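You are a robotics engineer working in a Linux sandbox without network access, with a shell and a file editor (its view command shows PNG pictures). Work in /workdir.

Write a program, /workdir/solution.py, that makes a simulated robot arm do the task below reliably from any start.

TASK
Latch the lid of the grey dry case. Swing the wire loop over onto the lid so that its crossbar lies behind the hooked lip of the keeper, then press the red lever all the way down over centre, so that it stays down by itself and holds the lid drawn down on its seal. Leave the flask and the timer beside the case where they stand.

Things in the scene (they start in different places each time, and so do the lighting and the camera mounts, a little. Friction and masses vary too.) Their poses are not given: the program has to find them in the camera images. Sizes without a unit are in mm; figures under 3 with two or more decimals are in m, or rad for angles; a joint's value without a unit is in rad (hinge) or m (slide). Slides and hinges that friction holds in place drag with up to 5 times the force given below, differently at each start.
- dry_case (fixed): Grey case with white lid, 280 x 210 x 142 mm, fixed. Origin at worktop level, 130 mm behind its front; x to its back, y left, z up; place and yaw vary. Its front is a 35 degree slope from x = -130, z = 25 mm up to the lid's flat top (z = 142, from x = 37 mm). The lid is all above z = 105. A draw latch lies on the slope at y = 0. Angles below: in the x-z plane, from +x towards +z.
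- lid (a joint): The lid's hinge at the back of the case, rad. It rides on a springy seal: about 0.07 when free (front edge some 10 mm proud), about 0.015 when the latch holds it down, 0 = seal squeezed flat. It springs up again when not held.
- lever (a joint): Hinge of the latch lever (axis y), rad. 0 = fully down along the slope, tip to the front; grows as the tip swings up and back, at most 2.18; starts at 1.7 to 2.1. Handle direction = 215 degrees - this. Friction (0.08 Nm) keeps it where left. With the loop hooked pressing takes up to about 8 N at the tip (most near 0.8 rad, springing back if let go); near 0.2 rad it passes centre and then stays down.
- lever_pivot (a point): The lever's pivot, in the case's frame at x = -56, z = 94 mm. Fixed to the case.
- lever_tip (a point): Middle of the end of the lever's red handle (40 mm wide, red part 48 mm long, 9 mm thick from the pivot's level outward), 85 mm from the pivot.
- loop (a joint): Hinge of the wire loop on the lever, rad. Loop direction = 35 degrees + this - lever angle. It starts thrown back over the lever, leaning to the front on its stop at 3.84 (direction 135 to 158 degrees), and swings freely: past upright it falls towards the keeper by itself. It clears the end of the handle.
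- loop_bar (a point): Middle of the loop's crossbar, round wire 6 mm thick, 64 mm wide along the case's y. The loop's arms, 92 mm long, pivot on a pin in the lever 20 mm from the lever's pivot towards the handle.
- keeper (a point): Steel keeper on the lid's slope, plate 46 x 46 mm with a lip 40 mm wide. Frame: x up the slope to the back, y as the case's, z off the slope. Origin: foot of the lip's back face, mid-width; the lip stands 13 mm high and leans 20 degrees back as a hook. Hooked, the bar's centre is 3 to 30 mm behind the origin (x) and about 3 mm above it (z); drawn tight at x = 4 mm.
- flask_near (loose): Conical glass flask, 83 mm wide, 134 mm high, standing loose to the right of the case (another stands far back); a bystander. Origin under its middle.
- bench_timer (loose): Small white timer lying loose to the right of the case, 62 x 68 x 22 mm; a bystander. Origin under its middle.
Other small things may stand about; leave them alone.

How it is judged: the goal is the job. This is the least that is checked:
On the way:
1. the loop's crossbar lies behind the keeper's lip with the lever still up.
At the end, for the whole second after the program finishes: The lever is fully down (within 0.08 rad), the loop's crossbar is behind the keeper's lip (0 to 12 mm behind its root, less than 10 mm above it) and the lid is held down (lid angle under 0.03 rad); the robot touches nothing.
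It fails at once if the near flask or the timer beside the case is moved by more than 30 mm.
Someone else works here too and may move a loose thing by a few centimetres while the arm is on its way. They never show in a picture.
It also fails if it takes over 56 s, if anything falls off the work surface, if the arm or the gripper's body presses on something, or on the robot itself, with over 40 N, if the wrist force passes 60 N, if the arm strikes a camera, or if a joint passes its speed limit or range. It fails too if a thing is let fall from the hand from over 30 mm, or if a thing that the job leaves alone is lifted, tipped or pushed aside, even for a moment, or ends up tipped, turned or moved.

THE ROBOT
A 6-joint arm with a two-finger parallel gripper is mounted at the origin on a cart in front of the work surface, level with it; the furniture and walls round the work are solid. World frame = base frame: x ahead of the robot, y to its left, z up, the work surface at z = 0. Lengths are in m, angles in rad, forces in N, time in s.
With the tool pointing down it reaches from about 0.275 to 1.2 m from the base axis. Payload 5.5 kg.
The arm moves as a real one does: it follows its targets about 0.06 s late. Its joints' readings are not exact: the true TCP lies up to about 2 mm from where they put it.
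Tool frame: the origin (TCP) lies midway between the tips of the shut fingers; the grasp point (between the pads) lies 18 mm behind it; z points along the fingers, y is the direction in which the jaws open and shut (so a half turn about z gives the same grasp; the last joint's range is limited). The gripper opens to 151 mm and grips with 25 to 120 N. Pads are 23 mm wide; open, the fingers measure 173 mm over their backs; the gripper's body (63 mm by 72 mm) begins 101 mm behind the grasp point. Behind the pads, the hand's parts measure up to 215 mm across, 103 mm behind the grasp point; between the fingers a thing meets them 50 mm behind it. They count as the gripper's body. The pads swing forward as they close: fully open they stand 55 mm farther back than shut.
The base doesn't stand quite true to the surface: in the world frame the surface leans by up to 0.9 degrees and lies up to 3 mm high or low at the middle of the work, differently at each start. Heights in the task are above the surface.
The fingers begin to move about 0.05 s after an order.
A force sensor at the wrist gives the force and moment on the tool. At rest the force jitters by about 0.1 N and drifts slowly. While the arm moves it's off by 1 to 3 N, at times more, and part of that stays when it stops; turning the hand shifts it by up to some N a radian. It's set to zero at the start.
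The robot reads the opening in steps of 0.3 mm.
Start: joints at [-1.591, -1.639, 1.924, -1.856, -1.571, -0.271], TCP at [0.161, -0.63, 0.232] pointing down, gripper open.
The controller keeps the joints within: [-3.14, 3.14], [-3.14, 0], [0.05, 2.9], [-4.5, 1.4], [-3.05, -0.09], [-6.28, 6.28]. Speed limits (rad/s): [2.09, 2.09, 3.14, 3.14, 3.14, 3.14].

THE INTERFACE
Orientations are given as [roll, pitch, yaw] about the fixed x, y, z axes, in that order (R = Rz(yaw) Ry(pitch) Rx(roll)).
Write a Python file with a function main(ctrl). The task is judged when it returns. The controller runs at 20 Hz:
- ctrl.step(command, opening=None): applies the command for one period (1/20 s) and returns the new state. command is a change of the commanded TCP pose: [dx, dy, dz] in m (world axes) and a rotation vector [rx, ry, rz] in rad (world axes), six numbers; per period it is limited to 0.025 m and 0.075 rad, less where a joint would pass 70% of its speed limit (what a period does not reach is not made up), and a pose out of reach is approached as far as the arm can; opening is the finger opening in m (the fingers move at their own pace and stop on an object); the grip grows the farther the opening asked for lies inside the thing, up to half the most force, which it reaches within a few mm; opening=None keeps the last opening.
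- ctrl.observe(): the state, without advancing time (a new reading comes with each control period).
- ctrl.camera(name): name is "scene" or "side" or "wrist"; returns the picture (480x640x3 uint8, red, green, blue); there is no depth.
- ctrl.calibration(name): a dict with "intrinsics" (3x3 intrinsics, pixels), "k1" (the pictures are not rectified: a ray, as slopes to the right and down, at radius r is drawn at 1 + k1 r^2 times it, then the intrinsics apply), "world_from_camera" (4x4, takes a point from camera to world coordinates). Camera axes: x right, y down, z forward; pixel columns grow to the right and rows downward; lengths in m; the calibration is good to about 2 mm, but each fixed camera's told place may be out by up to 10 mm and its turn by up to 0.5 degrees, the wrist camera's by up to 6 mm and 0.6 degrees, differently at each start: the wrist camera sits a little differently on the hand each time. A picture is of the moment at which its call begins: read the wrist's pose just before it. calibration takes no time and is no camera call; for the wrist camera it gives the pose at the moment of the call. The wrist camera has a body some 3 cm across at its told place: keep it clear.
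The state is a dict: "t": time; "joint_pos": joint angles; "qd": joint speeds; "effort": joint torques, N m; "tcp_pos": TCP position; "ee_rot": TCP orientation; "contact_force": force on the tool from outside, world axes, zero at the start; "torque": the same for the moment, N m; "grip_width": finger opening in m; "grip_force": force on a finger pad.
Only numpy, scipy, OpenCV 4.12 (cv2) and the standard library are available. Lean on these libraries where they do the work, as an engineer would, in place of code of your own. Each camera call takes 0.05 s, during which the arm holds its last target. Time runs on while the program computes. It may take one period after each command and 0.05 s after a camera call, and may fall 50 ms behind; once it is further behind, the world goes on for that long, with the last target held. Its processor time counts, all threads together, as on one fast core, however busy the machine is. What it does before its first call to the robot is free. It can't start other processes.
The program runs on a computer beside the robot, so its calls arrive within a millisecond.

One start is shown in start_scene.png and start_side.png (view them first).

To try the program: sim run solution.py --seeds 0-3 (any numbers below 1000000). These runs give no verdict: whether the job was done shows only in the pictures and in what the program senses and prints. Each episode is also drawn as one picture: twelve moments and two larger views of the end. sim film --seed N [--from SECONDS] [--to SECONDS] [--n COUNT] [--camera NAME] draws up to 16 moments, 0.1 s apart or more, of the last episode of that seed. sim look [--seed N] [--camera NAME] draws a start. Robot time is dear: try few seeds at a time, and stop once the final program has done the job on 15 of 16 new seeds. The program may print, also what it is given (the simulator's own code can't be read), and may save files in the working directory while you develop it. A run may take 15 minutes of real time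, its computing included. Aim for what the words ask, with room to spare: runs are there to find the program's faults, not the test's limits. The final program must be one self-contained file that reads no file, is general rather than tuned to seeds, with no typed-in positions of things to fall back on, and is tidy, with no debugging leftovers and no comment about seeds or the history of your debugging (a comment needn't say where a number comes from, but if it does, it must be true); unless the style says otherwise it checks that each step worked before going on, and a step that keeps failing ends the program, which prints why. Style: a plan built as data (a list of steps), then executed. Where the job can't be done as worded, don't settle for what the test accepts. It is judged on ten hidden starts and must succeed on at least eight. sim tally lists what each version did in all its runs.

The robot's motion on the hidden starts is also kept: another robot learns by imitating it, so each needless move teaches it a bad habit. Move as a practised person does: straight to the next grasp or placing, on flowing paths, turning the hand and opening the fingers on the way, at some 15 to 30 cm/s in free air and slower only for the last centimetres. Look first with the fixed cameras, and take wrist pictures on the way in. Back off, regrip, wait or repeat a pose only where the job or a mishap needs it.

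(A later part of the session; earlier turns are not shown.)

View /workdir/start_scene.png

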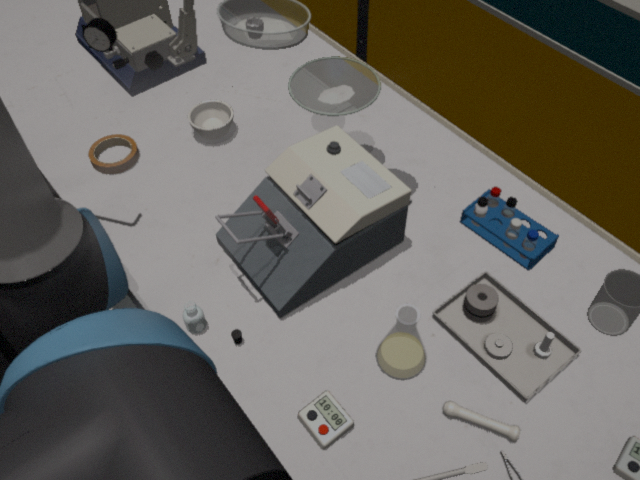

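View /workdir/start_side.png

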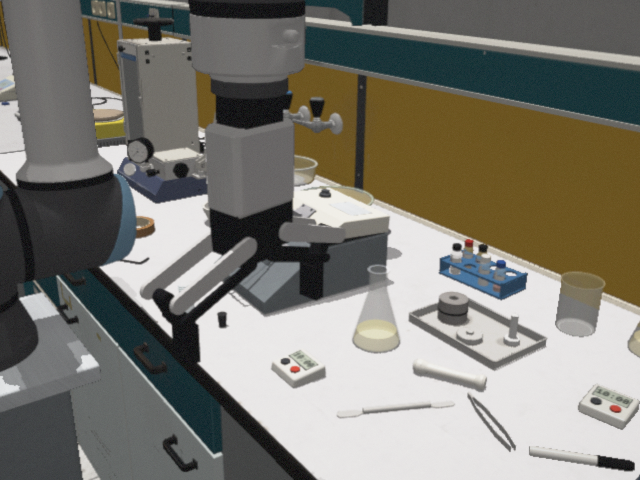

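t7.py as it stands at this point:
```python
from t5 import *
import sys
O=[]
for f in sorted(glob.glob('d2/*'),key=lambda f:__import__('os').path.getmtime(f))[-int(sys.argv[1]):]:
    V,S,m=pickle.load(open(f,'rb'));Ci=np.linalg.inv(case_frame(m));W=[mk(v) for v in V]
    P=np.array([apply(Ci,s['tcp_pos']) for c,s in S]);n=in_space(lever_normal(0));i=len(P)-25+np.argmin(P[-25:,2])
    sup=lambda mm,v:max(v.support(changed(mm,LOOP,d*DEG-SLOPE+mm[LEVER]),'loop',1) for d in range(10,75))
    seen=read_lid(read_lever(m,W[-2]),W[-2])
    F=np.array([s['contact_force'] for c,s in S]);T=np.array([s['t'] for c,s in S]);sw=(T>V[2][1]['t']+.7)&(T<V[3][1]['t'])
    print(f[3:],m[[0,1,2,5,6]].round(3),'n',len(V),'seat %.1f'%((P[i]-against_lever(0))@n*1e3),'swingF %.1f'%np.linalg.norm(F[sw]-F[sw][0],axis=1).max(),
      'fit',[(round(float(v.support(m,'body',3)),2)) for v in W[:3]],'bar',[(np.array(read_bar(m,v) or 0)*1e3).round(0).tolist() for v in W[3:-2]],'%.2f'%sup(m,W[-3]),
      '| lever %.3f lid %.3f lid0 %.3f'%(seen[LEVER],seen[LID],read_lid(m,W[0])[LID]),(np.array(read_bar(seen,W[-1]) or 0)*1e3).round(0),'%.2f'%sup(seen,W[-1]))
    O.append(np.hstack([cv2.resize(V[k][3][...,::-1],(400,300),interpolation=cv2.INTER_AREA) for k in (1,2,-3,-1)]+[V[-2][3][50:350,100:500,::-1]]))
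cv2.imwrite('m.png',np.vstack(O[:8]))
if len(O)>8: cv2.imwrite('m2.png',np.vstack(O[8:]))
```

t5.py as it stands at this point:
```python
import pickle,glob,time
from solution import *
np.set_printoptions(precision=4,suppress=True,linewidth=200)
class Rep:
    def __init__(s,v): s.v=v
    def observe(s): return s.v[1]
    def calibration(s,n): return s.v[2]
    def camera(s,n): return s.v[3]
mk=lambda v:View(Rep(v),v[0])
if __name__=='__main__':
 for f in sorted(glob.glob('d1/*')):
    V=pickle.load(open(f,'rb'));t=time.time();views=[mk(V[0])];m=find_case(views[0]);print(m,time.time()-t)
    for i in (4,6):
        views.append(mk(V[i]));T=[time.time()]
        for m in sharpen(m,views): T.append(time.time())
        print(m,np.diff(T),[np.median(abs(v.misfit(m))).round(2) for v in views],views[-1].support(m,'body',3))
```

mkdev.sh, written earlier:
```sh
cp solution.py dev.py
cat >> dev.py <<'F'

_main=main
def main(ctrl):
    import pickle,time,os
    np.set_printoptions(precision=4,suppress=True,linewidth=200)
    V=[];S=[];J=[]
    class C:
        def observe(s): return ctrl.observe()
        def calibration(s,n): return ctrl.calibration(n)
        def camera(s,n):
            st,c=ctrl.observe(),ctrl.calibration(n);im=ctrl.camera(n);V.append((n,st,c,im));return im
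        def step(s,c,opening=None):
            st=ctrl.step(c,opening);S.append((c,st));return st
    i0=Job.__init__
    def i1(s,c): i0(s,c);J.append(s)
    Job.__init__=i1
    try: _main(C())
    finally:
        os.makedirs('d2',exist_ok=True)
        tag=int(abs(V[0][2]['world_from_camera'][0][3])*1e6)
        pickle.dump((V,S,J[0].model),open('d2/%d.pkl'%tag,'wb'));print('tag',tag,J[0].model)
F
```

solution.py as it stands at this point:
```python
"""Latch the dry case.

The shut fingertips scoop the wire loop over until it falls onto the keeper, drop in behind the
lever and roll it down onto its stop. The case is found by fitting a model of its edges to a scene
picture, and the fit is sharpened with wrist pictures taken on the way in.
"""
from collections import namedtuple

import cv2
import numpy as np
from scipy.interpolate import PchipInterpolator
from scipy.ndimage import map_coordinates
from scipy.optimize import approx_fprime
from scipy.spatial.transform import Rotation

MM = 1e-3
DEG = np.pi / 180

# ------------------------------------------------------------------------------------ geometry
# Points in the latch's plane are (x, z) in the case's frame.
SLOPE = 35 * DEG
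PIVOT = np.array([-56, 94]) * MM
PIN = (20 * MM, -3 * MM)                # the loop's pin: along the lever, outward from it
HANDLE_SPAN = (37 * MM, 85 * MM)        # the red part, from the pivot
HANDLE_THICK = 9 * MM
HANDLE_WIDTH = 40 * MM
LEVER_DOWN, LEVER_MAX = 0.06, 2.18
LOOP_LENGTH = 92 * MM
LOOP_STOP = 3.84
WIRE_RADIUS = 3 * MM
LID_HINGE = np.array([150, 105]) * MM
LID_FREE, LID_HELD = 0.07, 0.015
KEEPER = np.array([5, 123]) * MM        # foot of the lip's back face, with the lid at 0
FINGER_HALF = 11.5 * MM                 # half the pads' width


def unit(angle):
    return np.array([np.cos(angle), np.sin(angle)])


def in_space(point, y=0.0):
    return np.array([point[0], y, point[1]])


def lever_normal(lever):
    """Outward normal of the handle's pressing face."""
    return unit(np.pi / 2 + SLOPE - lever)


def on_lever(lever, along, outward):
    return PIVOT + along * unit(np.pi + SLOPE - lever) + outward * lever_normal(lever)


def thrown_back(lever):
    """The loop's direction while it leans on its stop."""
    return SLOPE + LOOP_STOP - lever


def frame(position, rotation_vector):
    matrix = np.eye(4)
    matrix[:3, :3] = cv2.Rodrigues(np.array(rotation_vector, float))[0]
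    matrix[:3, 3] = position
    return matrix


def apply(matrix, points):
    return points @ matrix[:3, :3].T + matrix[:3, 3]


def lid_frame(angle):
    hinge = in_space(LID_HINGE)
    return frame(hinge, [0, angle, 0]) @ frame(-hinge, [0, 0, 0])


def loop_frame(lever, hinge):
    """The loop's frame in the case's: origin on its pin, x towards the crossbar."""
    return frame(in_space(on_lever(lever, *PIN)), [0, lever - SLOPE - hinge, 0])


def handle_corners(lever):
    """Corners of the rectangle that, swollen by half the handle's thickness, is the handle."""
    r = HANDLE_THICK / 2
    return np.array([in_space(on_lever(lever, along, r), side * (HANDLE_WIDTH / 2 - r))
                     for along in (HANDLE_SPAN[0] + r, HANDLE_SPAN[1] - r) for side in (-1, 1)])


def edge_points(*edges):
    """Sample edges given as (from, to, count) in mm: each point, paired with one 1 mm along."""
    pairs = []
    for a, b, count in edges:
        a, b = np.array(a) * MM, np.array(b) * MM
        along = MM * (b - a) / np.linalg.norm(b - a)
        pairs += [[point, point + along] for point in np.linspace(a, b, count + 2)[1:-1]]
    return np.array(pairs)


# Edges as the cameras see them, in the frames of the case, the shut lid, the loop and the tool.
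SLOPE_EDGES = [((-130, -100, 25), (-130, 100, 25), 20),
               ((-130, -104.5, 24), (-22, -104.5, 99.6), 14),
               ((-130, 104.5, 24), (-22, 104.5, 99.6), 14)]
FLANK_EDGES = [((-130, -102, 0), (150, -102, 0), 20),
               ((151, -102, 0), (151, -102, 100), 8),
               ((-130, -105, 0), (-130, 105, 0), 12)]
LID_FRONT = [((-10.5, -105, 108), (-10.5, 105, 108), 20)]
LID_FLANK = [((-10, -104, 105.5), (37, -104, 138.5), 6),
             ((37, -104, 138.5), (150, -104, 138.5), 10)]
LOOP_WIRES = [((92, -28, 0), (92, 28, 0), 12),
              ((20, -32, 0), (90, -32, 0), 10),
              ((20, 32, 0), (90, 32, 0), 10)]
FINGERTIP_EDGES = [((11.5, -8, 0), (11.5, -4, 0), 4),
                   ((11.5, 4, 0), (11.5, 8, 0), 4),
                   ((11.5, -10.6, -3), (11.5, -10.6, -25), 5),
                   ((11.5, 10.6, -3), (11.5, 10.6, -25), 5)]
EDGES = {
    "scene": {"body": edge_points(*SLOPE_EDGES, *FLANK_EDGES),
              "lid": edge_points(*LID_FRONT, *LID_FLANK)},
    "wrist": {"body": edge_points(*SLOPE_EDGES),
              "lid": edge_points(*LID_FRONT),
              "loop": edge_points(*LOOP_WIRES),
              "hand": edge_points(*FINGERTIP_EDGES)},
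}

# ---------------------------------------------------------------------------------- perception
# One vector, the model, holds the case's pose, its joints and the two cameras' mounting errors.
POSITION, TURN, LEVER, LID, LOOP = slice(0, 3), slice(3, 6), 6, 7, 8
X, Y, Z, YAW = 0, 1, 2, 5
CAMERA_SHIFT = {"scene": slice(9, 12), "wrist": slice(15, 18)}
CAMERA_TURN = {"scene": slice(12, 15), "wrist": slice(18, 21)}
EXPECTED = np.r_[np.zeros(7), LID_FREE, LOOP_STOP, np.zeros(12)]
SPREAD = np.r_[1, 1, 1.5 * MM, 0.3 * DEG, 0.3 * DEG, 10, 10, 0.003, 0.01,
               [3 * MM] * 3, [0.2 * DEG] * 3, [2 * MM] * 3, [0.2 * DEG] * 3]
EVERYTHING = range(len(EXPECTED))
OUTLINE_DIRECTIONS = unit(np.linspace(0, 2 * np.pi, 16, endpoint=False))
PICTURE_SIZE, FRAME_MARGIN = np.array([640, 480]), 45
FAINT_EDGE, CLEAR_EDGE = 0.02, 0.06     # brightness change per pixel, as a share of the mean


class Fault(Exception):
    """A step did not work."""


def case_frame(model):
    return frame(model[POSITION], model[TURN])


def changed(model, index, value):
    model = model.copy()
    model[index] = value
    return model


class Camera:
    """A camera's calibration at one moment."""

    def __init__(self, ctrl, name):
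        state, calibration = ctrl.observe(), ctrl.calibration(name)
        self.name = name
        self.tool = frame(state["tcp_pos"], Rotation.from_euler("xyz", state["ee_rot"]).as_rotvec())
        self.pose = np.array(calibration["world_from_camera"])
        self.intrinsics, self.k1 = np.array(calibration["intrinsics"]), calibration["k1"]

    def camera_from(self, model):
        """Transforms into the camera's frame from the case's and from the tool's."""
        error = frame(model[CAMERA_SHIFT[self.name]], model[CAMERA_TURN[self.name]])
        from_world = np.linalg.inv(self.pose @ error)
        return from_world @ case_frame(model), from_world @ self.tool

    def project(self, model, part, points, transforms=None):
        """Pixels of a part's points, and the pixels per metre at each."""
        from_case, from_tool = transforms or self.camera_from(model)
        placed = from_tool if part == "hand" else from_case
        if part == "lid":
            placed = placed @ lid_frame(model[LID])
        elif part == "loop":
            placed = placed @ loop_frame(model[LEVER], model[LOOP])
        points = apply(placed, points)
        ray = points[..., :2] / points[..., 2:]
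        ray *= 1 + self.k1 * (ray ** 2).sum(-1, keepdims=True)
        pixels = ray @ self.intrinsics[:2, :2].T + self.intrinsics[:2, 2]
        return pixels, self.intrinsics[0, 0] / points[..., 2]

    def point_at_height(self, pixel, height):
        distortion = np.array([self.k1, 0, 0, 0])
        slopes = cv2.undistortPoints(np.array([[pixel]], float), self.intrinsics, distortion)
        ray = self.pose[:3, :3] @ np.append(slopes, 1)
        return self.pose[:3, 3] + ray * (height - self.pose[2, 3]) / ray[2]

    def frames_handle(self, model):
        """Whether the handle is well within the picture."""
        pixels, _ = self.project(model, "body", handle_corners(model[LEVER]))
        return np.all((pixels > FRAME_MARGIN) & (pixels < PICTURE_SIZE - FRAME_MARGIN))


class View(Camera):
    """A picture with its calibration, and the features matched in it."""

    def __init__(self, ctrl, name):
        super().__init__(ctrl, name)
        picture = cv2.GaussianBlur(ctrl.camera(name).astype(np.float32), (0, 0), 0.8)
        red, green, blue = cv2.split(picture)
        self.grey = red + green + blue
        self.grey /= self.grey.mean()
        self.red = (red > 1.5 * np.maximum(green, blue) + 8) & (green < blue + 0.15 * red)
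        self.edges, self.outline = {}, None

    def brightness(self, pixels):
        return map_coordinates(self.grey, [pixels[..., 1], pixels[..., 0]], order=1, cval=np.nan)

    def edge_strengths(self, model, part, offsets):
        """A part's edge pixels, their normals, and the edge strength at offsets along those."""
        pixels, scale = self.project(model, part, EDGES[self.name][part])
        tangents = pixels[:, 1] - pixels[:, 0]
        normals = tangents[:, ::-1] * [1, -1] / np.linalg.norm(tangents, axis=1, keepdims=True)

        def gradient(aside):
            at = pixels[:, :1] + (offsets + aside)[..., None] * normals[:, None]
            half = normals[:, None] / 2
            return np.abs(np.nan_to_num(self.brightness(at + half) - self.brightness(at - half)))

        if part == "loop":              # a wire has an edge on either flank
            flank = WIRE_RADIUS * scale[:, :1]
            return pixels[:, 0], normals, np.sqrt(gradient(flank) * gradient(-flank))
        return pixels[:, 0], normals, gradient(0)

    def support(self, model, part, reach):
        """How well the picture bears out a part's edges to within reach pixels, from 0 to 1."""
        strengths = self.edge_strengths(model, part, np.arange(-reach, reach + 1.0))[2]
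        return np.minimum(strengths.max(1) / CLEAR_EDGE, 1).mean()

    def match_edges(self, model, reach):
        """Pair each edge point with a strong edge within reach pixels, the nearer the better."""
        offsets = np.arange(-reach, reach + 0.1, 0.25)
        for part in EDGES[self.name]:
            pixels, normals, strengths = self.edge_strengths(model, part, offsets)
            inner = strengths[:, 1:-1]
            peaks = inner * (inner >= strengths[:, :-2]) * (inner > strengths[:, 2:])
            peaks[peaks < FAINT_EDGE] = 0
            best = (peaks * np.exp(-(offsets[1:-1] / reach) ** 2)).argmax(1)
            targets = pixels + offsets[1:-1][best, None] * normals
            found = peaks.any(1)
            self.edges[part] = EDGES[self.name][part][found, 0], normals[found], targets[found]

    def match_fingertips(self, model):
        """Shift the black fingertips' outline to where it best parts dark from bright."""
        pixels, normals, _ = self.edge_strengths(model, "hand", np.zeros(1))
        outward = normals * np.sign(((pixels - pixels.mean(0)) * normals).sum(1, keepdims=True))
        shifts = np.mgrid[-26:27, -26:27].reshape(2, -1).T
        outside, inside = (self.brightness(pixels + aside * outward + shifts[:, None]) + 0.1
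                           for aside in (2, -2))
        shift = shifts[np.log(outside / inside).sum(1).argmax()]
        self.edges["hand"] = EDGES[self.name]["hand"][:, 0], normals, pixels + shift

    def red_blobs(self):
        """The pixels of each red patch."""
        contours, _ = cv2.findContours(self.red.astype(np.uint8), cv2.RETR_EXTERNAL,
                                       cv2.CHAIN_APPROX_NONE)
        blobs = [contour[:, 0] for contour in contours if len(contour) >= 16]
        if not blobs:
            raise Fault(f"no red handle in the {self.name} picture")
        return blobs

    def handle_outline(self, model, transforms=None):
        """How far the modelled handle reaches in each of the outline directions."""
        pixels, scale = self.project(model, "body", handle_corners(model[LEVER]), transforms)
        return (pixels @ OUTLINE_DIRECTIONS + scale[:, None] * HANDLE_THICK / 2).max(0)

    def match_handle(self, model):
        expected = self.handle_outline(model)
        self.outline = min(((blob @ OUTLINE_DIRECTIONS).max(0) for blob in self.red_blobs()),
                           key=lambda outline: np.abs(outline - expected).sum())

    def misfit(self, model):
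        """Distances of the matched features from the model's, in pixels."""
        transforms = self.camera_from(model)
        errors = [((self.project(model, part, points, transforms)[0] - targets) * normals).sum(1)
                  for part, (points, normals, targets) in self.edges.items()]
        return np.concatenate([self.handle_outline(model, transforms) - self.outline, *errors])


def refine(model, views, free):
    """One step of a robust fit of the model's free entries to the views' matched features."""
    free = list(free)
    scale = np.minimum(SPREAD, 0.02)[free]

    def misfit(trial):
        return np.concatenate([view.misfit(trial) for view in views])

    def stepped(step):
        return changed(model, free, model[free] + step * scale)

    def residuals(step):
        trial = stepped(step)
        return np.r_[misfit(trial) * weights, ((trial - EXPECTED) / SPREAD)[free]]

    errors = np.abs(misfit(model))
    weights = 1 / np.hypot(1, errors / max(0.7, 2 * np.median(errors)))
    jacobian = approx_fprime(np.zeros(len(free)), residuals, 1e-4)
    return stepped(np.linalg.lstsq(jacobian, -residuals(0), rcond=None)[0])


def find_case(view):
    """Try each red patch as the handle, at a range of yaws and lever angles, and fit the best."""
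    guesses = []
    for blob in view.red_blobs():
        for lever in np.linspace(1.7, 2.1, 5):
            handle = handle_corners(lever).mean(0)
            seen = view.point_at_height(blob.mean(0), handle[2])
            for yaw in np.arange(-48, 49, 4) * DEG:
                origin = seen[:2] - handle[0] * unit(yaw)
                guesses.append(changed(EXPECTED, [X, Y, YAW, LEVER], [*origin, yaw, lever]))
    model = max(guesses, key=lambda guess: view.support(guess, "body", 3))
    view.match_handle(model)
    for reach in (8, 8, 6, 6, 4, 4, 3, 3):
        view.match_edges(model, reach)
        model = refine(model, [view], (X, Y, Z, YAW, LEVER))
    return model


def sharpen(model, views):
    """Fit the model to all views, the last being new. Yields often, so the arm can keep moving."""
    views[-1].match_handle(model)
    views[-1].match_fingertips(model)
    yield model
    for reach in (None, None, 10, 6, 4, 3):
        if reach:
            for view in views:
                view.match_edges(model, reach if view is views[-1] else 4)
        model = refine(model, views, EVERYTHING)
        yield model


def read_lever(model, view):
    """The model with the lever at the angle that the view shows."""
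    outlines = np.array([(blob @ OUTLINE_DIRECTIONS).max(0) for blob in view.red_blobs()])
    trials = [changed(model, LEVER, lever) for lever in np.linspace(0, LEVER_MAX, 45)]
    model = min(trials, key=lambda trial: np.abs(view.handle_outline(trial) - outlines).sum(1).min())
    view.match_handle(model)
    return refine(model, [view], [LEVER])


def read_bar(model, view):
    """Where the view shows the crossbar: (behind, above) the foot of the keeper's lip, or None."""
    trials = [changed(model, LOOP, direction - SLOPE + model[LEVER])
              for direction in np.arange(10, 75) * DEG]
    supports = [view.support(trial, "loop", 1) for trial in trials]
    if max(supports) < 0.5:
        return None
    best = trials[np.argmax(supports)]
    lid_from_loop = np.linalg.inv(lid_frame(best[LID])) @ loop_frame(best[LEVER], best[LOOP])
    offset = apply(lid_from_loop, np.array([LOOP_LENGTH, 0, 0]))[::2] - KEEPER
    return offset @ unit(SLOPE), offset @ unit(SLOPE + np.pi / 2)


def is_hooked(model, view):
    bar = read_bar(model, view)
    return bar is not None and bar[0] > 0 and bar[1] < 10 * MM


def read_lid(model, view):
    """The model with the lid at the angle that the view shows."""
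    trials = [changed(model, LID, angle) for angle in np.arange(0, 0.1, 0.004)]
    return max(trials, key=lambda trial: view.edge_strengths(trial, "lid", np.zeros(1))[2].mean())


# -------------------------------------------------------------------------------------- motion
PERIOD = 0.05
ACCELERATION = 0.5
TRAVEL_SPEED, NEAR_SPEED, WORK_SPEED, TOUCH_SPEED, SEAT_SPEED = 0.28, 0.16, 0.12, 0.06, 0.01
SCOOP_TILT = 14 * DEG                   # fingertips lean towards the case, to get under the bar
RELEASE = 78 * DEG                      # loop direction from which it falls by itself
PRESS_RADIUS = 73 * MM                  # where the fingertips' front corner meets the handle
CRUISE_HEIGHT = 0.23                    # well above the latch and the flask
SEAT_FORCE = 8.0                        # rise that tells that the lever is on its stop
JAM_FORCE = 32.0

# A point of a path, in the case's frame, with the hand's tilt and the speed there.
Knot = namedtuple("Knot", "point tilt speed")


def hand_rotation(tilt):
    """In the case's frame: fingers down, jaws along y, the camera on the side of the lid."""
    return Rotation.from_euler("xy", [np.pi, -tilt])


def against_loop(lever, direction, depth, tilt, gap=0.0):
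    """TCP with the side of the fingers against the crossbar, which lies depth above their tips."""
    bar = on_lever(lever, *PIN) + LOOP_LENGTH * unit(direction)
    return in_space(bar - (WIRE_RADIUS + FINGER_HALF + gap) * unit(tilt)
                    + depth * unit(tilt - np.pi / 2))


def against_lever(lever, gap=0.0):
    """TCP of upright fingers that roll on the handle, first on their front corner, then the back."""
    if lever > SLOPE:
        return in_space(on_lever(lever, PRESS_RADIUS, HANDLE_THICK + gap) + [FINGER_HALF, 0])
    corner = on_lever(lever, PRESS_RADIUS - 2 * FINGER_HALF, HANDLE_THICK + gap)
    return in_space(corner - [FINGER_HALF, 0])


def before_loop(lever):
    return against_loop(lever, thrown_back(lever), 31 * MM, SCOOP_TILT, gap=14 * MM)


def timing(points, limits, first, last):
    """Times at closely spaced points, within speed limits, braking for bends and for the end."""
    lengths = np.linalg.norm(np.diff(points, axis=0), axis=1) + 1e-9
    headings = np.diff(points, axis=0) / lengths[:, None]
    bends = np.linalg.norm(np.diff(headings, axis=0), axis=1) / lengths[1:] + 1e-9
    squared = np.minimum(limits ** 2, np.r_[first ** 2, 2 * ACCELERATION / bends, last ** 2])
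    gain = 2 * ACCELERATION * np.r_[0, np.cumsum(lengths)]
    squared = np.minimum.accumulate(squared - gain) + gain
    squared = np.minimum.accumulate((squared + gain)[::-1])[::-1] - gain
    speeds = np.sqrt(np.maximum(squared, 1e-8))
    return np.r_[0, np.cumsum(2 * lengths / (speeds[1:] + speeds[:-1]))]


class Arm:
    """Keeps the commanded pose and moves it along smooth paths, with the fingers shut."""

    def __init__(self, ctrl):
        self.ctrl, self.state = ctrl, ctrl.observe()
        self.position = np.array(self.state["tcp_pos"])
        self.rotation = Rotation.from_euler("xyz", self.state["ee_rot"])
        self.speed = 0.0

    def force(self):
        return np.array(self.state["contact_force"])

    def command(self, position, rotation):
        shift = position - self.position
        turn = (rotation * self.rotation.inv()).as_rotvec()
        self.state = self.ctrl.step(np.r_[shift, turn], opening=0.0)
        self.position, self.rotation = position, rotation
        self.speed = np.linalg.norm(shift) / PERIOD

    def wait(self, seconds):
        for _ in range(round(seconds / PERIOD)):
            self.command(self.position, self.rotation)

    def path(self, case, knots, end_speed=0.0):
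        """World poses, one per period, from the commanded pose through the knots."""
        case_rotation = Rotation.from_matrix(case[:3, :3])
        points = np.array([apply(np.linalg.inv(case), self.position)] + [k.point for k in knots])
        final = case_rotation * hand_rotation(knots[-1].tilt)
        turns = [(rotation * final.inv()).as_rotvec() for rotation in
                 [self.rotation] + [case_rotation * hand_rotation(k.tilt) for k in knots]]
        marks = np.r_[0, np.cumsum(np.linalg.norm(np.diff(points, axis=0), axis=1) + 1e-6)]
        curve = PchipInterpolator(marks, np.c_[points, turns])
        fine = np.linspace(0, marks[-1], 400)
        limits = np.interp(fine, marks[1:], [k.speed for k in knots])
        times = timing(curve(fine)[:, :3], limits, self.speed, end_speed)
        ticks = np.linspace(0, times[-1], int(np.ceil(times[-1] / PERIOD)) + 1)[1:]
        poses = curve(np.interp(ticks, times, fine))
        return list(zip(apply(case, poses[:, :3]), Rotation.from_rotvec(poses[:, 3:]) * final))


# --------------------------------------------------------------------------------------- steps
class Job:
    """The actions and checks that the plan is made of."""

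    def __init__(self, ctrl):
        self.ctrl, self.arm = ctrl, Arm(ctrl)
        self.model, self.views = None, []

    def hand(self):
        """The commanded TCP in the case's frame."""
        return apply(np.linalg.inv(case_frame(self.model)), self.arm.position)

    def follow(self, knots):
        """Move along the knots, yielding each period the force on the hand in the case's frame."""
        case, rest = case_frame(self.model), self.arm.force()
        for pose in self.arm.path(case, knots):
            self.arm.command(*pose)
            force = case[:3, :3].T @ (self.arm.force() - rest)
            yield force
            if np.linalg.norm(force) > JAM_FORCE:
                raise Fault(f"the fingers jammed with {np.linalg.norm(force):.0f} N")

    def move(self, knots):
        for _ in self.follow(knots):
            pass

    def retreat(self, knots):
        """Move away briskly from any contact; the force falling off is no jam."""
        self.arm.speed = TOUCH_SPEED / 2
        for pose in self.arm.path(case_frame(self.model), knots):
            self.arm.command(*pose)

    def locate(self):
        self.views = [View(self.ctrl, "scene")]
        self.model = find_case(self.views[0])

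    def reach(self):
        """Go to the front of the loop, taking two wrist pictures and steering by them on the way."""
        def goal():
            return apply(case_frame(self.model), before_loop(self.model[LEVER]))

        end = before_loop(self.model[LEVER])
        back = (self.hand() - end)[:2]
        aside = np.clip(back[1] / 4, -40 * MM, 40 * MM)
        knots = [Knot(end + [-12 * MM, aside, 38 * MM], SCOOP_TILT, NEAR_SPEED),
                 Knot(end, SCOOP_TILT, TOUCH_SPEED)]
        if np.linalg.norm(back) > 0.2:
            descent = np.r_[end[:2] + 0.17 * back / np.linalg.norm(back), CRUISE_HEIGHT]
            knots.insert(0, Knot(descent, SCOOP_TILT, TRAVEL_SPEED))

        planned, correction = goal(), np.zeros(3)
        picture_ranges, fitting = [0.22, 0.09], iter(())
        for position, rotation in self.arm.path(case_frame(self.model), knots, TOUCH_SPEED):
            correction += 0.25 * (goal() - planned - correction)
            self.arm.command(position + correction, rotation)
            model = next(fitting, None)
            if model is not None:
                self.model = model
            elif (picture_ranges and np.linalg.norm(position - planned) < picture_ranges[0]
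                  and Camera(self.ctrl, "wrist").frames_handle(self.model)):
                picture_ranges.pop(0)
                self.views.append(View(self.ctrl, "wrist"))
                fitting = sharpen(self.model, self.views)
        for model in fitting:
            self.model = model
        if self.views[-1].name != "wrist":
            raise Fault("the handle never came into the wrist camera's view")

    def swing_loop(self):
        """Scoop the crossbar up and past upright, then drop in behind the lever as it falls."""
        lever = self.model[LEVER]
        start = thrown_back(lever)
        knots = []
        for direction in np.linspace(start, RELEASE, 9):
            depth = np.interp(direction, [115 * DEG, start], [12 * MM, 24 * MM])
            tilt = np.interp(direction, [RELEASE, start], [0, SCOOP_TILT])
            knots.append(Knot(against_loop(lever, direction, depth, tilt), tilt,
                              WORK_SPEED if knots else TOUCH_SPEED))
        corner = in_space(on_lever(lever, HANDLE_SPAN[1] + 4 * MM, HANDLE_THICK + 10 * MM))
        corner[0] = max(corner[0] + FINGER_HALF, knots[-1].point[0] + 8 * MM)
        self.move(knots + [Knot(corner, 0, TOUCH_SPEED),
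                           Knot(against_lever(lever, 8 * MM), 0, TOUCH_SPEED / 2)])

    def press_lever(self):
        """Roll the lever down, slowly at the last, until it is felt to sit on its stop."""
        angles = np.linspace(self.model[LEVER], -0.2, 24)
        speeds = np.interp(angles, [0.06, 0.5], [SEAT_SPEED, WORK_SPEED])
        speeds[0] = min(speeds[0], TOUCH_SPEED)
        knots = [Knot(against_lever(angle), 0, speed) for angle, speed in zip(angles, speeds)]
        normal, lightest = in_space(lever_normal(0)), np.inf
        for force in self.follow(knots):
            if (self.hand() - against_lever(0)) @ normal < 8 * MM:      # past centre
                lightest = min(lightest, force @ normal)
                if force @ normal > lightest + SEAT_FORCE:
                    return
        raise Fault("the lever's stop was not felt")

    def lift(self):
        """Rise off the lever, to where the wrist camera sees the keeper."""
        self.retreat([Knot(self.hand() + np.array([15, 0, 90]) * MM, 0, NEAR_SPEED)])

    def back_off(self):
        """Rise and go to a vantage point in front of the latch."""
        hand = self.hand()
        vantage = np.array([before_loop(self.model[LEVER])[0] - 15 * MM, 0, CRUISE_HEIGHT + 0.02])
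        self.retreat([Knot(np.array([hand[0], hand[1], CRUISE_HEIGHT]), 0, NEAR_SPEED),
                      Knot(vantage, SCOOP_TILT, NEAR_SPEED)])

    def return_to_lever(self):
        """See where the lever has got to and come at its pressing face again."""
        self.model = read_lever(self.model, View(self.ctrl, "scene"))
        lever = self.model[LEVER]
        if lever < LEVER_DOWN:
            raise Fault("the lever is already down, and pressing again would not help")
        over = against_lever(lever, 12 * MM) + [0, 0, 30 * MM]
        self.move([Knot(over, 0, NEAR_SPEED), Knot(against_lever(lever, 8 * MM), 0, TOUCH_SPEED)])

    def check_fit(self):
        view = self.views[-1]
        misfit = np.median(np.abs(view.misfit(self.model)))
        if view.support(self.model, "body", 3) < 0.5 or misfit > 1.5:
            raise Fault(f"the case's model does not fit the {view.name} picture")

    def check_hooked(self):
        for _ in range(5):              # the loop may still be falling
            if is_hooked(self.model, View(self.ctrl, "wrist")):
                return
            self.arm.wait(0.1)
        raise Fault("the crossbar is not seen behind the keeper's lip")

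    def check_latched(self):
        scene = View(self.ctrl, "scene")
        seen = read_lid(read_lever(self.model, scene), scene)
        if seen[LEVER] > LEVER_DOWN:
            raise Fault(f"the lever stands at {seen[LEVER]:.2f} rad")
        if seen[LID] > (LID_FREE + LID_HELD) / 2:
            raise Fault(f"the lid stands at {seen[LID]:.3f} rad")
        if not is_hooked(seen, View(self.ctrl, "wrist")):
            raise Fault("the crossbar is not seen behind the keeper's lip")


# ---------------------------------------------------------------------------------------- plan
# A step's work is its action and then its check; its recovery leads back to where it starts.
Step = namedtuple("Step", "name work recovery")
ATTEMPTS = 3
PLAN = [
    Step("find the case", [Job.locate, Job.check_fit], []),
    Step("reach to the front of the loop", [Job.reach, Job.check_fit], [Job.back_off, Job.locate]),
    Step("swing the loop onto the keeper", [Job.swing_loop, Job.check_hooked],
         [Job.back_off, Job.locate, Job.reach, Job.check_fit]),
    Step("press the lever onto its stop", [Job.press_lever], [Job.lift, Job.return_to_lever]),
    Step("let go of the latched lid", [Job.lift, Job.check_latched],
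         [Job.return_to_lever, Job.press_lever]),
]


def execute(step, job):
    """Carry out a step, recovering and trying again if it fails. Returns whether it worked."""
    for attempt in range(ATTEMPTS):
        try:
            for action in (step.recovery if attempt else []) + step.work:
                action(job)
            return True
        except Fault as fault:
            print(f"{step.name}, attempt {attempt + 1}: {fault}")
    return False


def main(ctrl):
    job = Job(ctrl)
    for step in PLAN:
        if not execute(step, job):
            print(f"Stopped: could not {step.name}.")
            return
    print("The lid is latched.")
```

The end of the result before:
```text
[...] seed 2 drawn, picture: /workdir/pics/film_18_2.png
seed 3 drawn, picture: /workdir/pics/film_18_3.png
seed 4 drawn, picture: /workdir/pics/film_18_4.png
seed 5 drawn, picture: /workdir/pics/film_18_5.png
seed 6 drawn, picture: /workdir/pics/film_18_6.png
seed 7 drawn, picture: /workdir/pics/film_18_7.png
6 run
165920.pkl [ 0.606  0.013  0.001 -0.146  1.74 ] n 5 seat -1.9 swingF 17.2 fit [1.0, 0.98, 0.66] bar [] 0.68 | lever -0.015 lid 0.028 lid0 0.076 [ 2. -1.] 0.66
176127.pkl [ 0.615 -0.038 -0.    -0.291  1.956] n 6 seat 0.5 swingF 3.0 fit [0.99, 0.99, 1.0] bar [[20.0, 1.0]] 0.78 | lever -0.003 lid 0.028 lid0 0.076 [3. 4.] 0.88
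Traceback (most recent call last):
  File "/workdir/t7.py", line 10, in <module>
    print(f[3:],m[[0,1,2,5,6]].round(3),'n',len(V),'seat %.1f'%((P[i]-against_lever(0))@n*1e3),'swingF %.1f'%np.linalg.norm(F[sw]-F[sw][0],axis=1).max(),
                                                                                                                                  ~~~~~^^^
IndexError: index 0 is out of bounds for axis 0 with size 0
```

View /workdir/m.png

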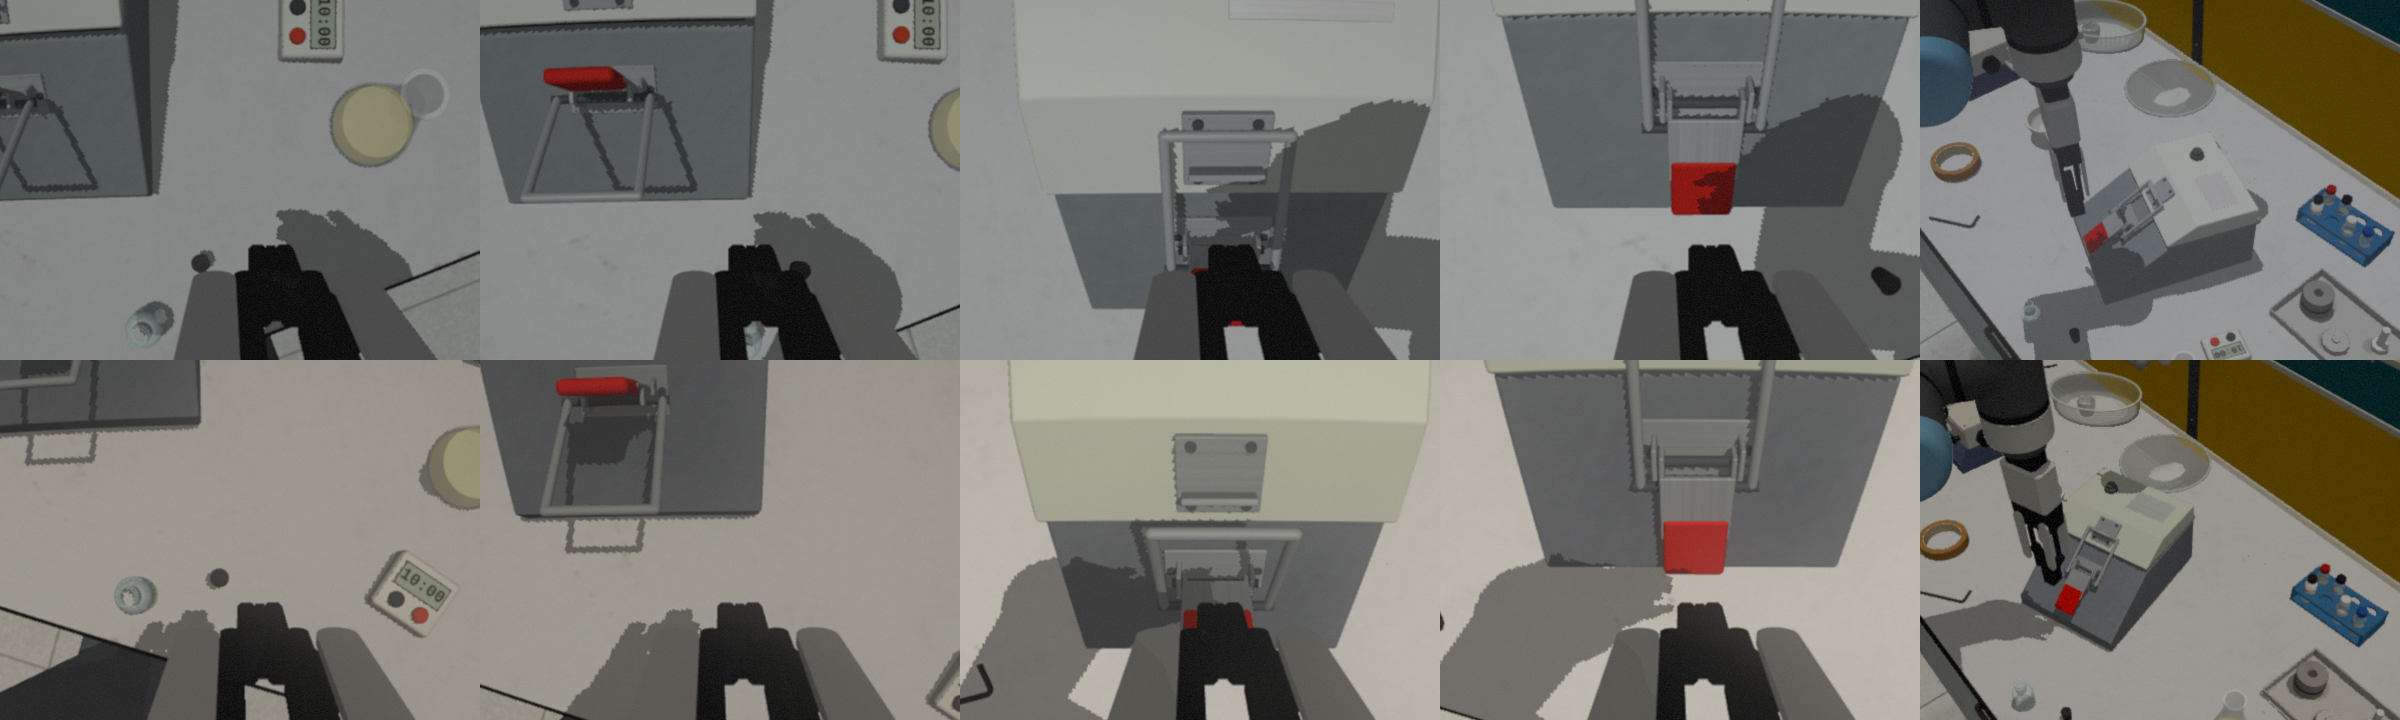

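```bash
cd /workdir; python3 - <<'E'
s=open('solution.py').read()
a=s.index("        back = (self.hand() - end)[:2]");b=s.index("        planned, correction")
s=s[:a]+'''        # Coming in along the case's front keeps the latch in the wrist camera's view.
        ahead, aside = end[0] - 7 * MM, np.clip(self.hand()[1], -0.13, 0.13)
        knots = [Knot(np.array([ahead, aside, CRUISE_HEIGHT]), SCOOP_TILT, TRAVEL_SPEED),
                 Knot(np.array([ahead, aside / 4, end[2] + 38 * MM]), SCOOP_TILT, NEAR_SPEED),
                 Knot(end, SCOOP_TILT, TOUCH_SPEED)]
'''+s[b:]
s=s.replace("np.array([640, 480]), 45","np.array([640, 480]), 30").replace("[0.22, 0.09]","[0.22, 0.1]")
s=s.replace("- 15 * MM, 0, CRUISE_HEIGHT + 0.02])","- 7 * MM, 0, CRUISE_HEIGHT + 0.02])")
open('solution.py','w').write(s)
E
sh mkdev.sh; rm -rf d2b; mv d2 d2b; sim run dev.py --seeds 1,3,5,8,9,10 | grep -v -e tag -e drawn -e printed; python3 t7.py 6
```

View /workdir/m.png

```text
seed 1: ran (10.05 s)
  peaks (forces smoothed over 0.04 s; joint_speed as a share of its limit): {'wrist_N': 13.34, 'joint_speed': 0.21}
    The lid is latched.
seed 3: ran (9.75 s)
  peaks (forces smoothed over 0.04 s; joint_speed as a share of its limit): {'wrist_N': 16.63, 'joint_speed': 0.27}
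    The lid is latched.
seed 5: ran (9.95 s)
  peaks (forces smoothed over 0.04 s; joint_speed as a share of its limit): {'wrist_N': 17.99, 'joint_speed': 0.34}
    The lid is latched.
seed 8: ran (9.95 s, 0.05 s of it while the program computed)
  peaks (forces smoothed over 0.04 s; joint_speed as a share of its limit): {'wrist_N': 15.05, 'joint_speed': 0.24}
    The lid is latched.
seed 9: ran (10.5 s)
  peaks (forces smoothed over 0.04 s; joint_speed as a share of its limit): {'wrist_N': 15.09, 'joint_speed': 0.22}
    let go of the latched lid, attempt 1: the lid stands at 0.052 rad
    let go of the latched lid, attempt 2: the lever is already down, and pressing again would not help
    let go of the latched lid, attempt 3: the lever is already down, and pressing again would not help
    Stopped: could not let go of the latched lid.
seed 10: ran (9.45 s)
  peaks (forces smoothed over 0.04 s; joint_speed as a share of its limit): {'wrist_N': 16.93, 'joint_speed': 0.29}
    The lid is latched.
6 run
148130.pkl [ 0.568 -0.088 -0.001  0.059  1.735] n 6 seat -3.3 swingF 6.7 fit [1.0, 0.88, 0.98] bar [[15.0, -0.0]] 0.80 | lever -0.020 lid 0.036 lid0 0.076 [ 2. -1.] 0.85
186113.pkl [ 0.592  0.041 -0.     0.318  1.833] n 6 seat -1.9 swingF 3.7 fit [1.0, 0.9, 0.99] bar [[18.0, 4.0]] 0.85 | lever -0.006 lid 0.024 lid0 0.068 [3. 6.] 0.88
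165920.pkl [ 0.608  0.015 -0.    -0.147  1.727] n 6 seat -0.4 swingF 3.9 fit [1.0, 0.99, 0.98] bar [[16.0, 5.0]] 0.91 | lever -0.014 lid 0.024 lid0 0.072 [3. 2.] 0.92
149154.pkl [ 0.583  0.048 -0.001  0.203  2.057] n 6 seat -0.5 swingF 3.2 fit [0.99, 0.95, 1.0] bar [[23.0, 6.0]] 0.86 | lever 0.001 lid 0.008 lid0 0.056 [5. 6.] 0.98
152938.pkl [ 0.617 -0.092  0.    -0.242  1.916] n 6 seat 0.2 swingF 2.7 fit [0.99, 0.96, 1.0] bar [[20.0, 6.0]] 0.83 | lever 0.001 lid 0.024 lid0 0.072 [3. 4.] 0.93
Traceback (most recent call last):
  File "/workdir/t7.py", line 11, in <module>
    'fit',[(round(float(v.support(m,'body',3)),2)) for v in W[:3]],'bar',[(np.array(read_bar(m,v) or 0)*1e3).round(0).tolist() for v in W[3:-2]],'%.2f'%sup(m,W[-3]),
                                                                                    ~~~~~~~~^^^^^
  File "/workdir/solution.py", line 345, in read_bar
    supports = [view.support(trial, "loop", 1) for trial in trials]
                ~~~~~~~~~~~~^^^^^^^^^^^^^^^^^^
  File "/workdir/solution.py", line 227, in support
    strengths = self.edge_strengths(model, part, np.arange(-reach, reach + 1.0))[2]
                ~~~~~~~~~~~~~~~~~~~^^^^^^^^^^^^^^^^^^^^^^^^^^^^^^^^^^^^^^^^^^^^^
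  File "/workdir/solution.py", line 211, in edge_strengths
    pixels, scale = self.project(model, part, EDGES[self.name][part])
                                              ~~~~~~~~~~~~~~~~^^^^^^
KeyError: 'loop'
```

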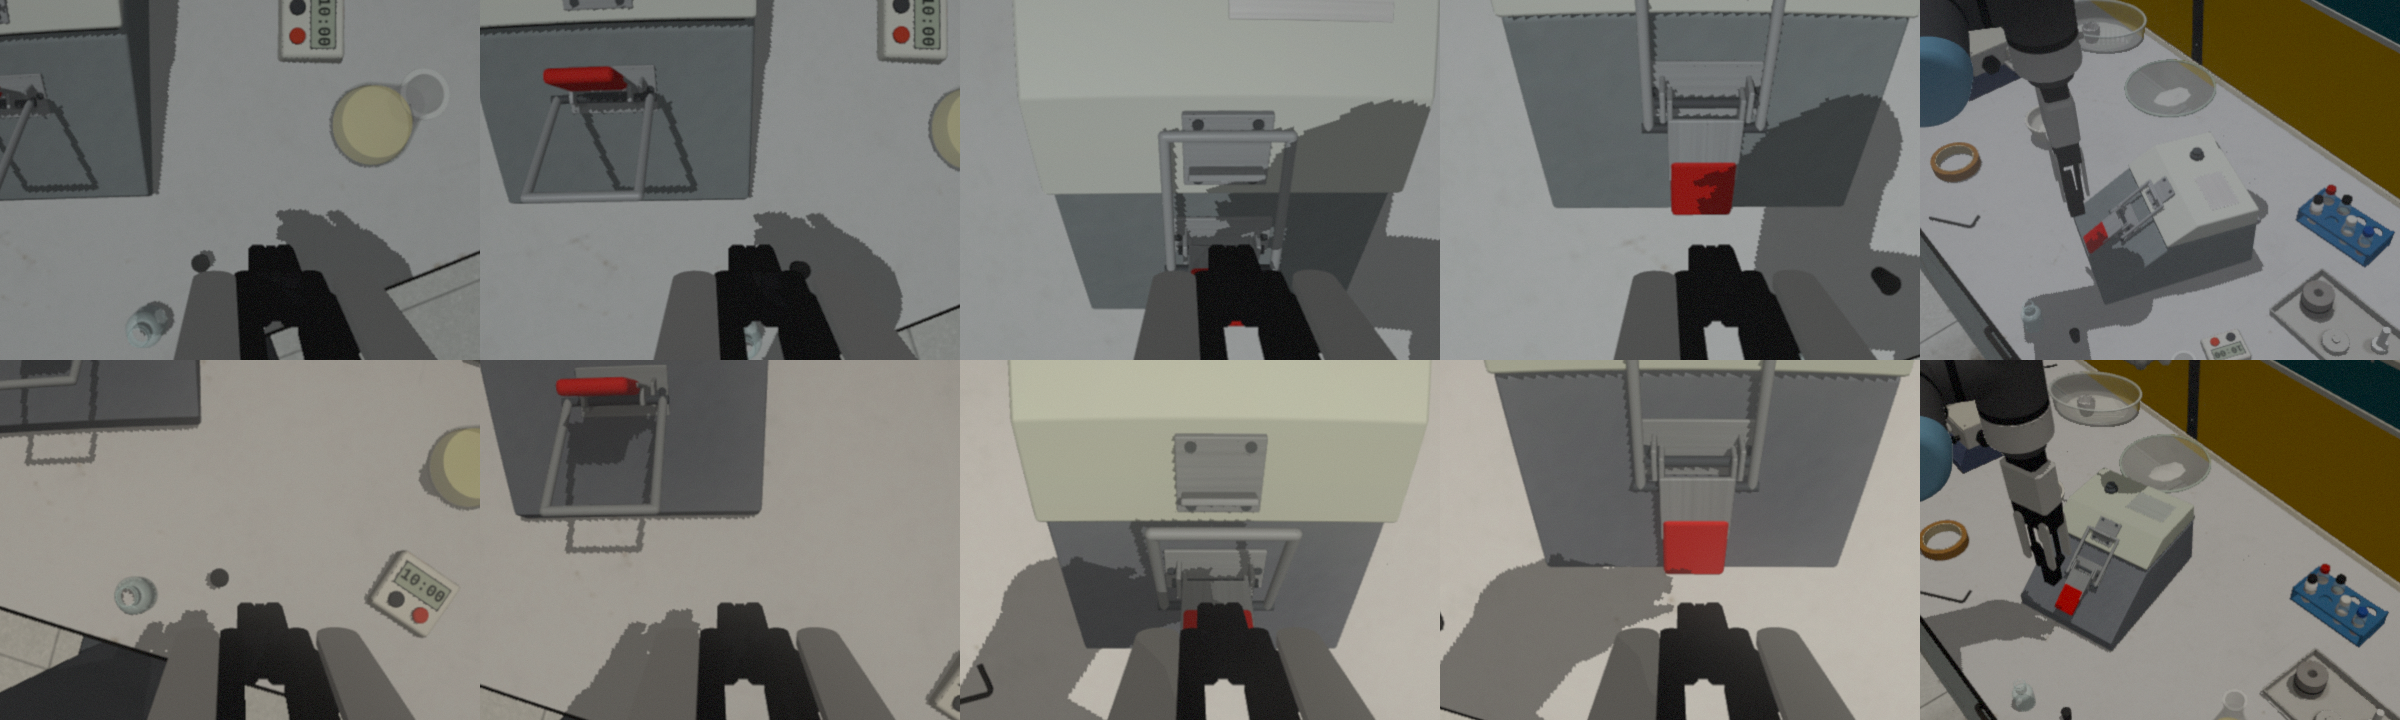

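```bash
cd /workdir; cat > t8.py <<'E'
from t5 import *
import solution
O=[]
for f in sorted(glob.glob('d2/*'))+sorted(glob.glob('d2b/*')):
    V,S,m=pickle.load(open(f,'rb'));sc=[v for v in V if v[0]=='scene']
    row=[]
    for v in (sc[0],sc[-1]):
        w=mk(v);A=np.arange(-.02,.12,.004)
        st=np.array([w.edge_strengths(changed(m,LID,a),'lid',np.zeros(1))[2][:,0] for a in A])
        row+=[A[st[:,k].mean(1).argmax()] for k in (slice(0,20),slice(20,26),slice(26,36))]
        if len(V)>6 and f.startswith('d2/') or '148130' in f and f.startswith('d2/'):
            im=cv2.resize(((v[3][...,::-1]/255.)**.6*255).astype(np.uint8),None,fx=4,fy=4,interpolation=cv2.INTER_CUBIC)
            mm=changed(m,LID,.07 if v is sc[0] else .015)
            for part in('lid','body'):
              for p in w.project(mm,part,EDGES['scene'][part][:,0])[0]: cv2.circle(im,tuple(((p+.5)*4).astype(int)),2,(0,255,0),-1)
            c=w.project(m,'body',np.array([[0,0,.08]]))[0][0].astype(int)*4;O.append(im[c[1]-400:c[1]+400,c[0]-480:c[0]+480])
    print(f,len(V),np.array(row),m[[2,3,4]])
cv2.imwrite('m.png',np.vstack([np.hstack(O[i:i+2]) for i in range(0,len(O),2)]))
E
python3 t8.py
```

View /workdir/m.png

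```text
d2/148130.pkl 6 [0.076 0.1   0.116 0.032 0.052 0.076] [-0.001  -0.0006 -0.0035]
d2/149154.pkl 6 [0.056 0.076 0.068 0.008 0.028 0.008] [-0.0006 -0.0056 -0.0001]
d2/152938.pkl 6 [0.072 0.076 0.08  0.024 0.024 0.024] [0.0003 0.0033 0.0077]
d2/160165.pkl 7 [0.096 0.076 0.096 0.052 0.028 0.044] [ 0.0042 -0.0073  0.0207]
d2/165920.pkl 6 [0.072 0.076 0.072 0.024 0.028 0.028] [-0.0002  0.0083  0.0051]
d2/186113.pkl 6 [0.068 0.064 0.072 0.024 0.016 0.032] [-0.0001 -0.0022  0.0154]
d2b/135511.pkl 6 [0.072 0.076 0.068 0.028 0.032 0.02 ] [0.0014 0.0079 0.0032]
d2b/148130.pkl 7 [0.076 0.096 0.112 0.032 0.048 0.064] [-0.0008 -0.0001 -0.0051]
d2b/148499.pkl 6 [0.068 0.072 0.068 0.02  0.02  0.02 ] [-0.0018  0.0038 -0.0002]
d2b/165920.pkl 5 [0.076 0.076 0.072 0.028 0.028 0.028] [0.0005 0.0069 0.0057]
d2b/176127.pkl 6 [0.072 0.084 0.084 0.024 0.036 0.036] [-0.0001 -0.0037  0.0092]
d2b/185586.pkl 6 [0.06  0.08  0.076 0.008 0.036 0.024] [0.0022 0.0011 0.0063]
```

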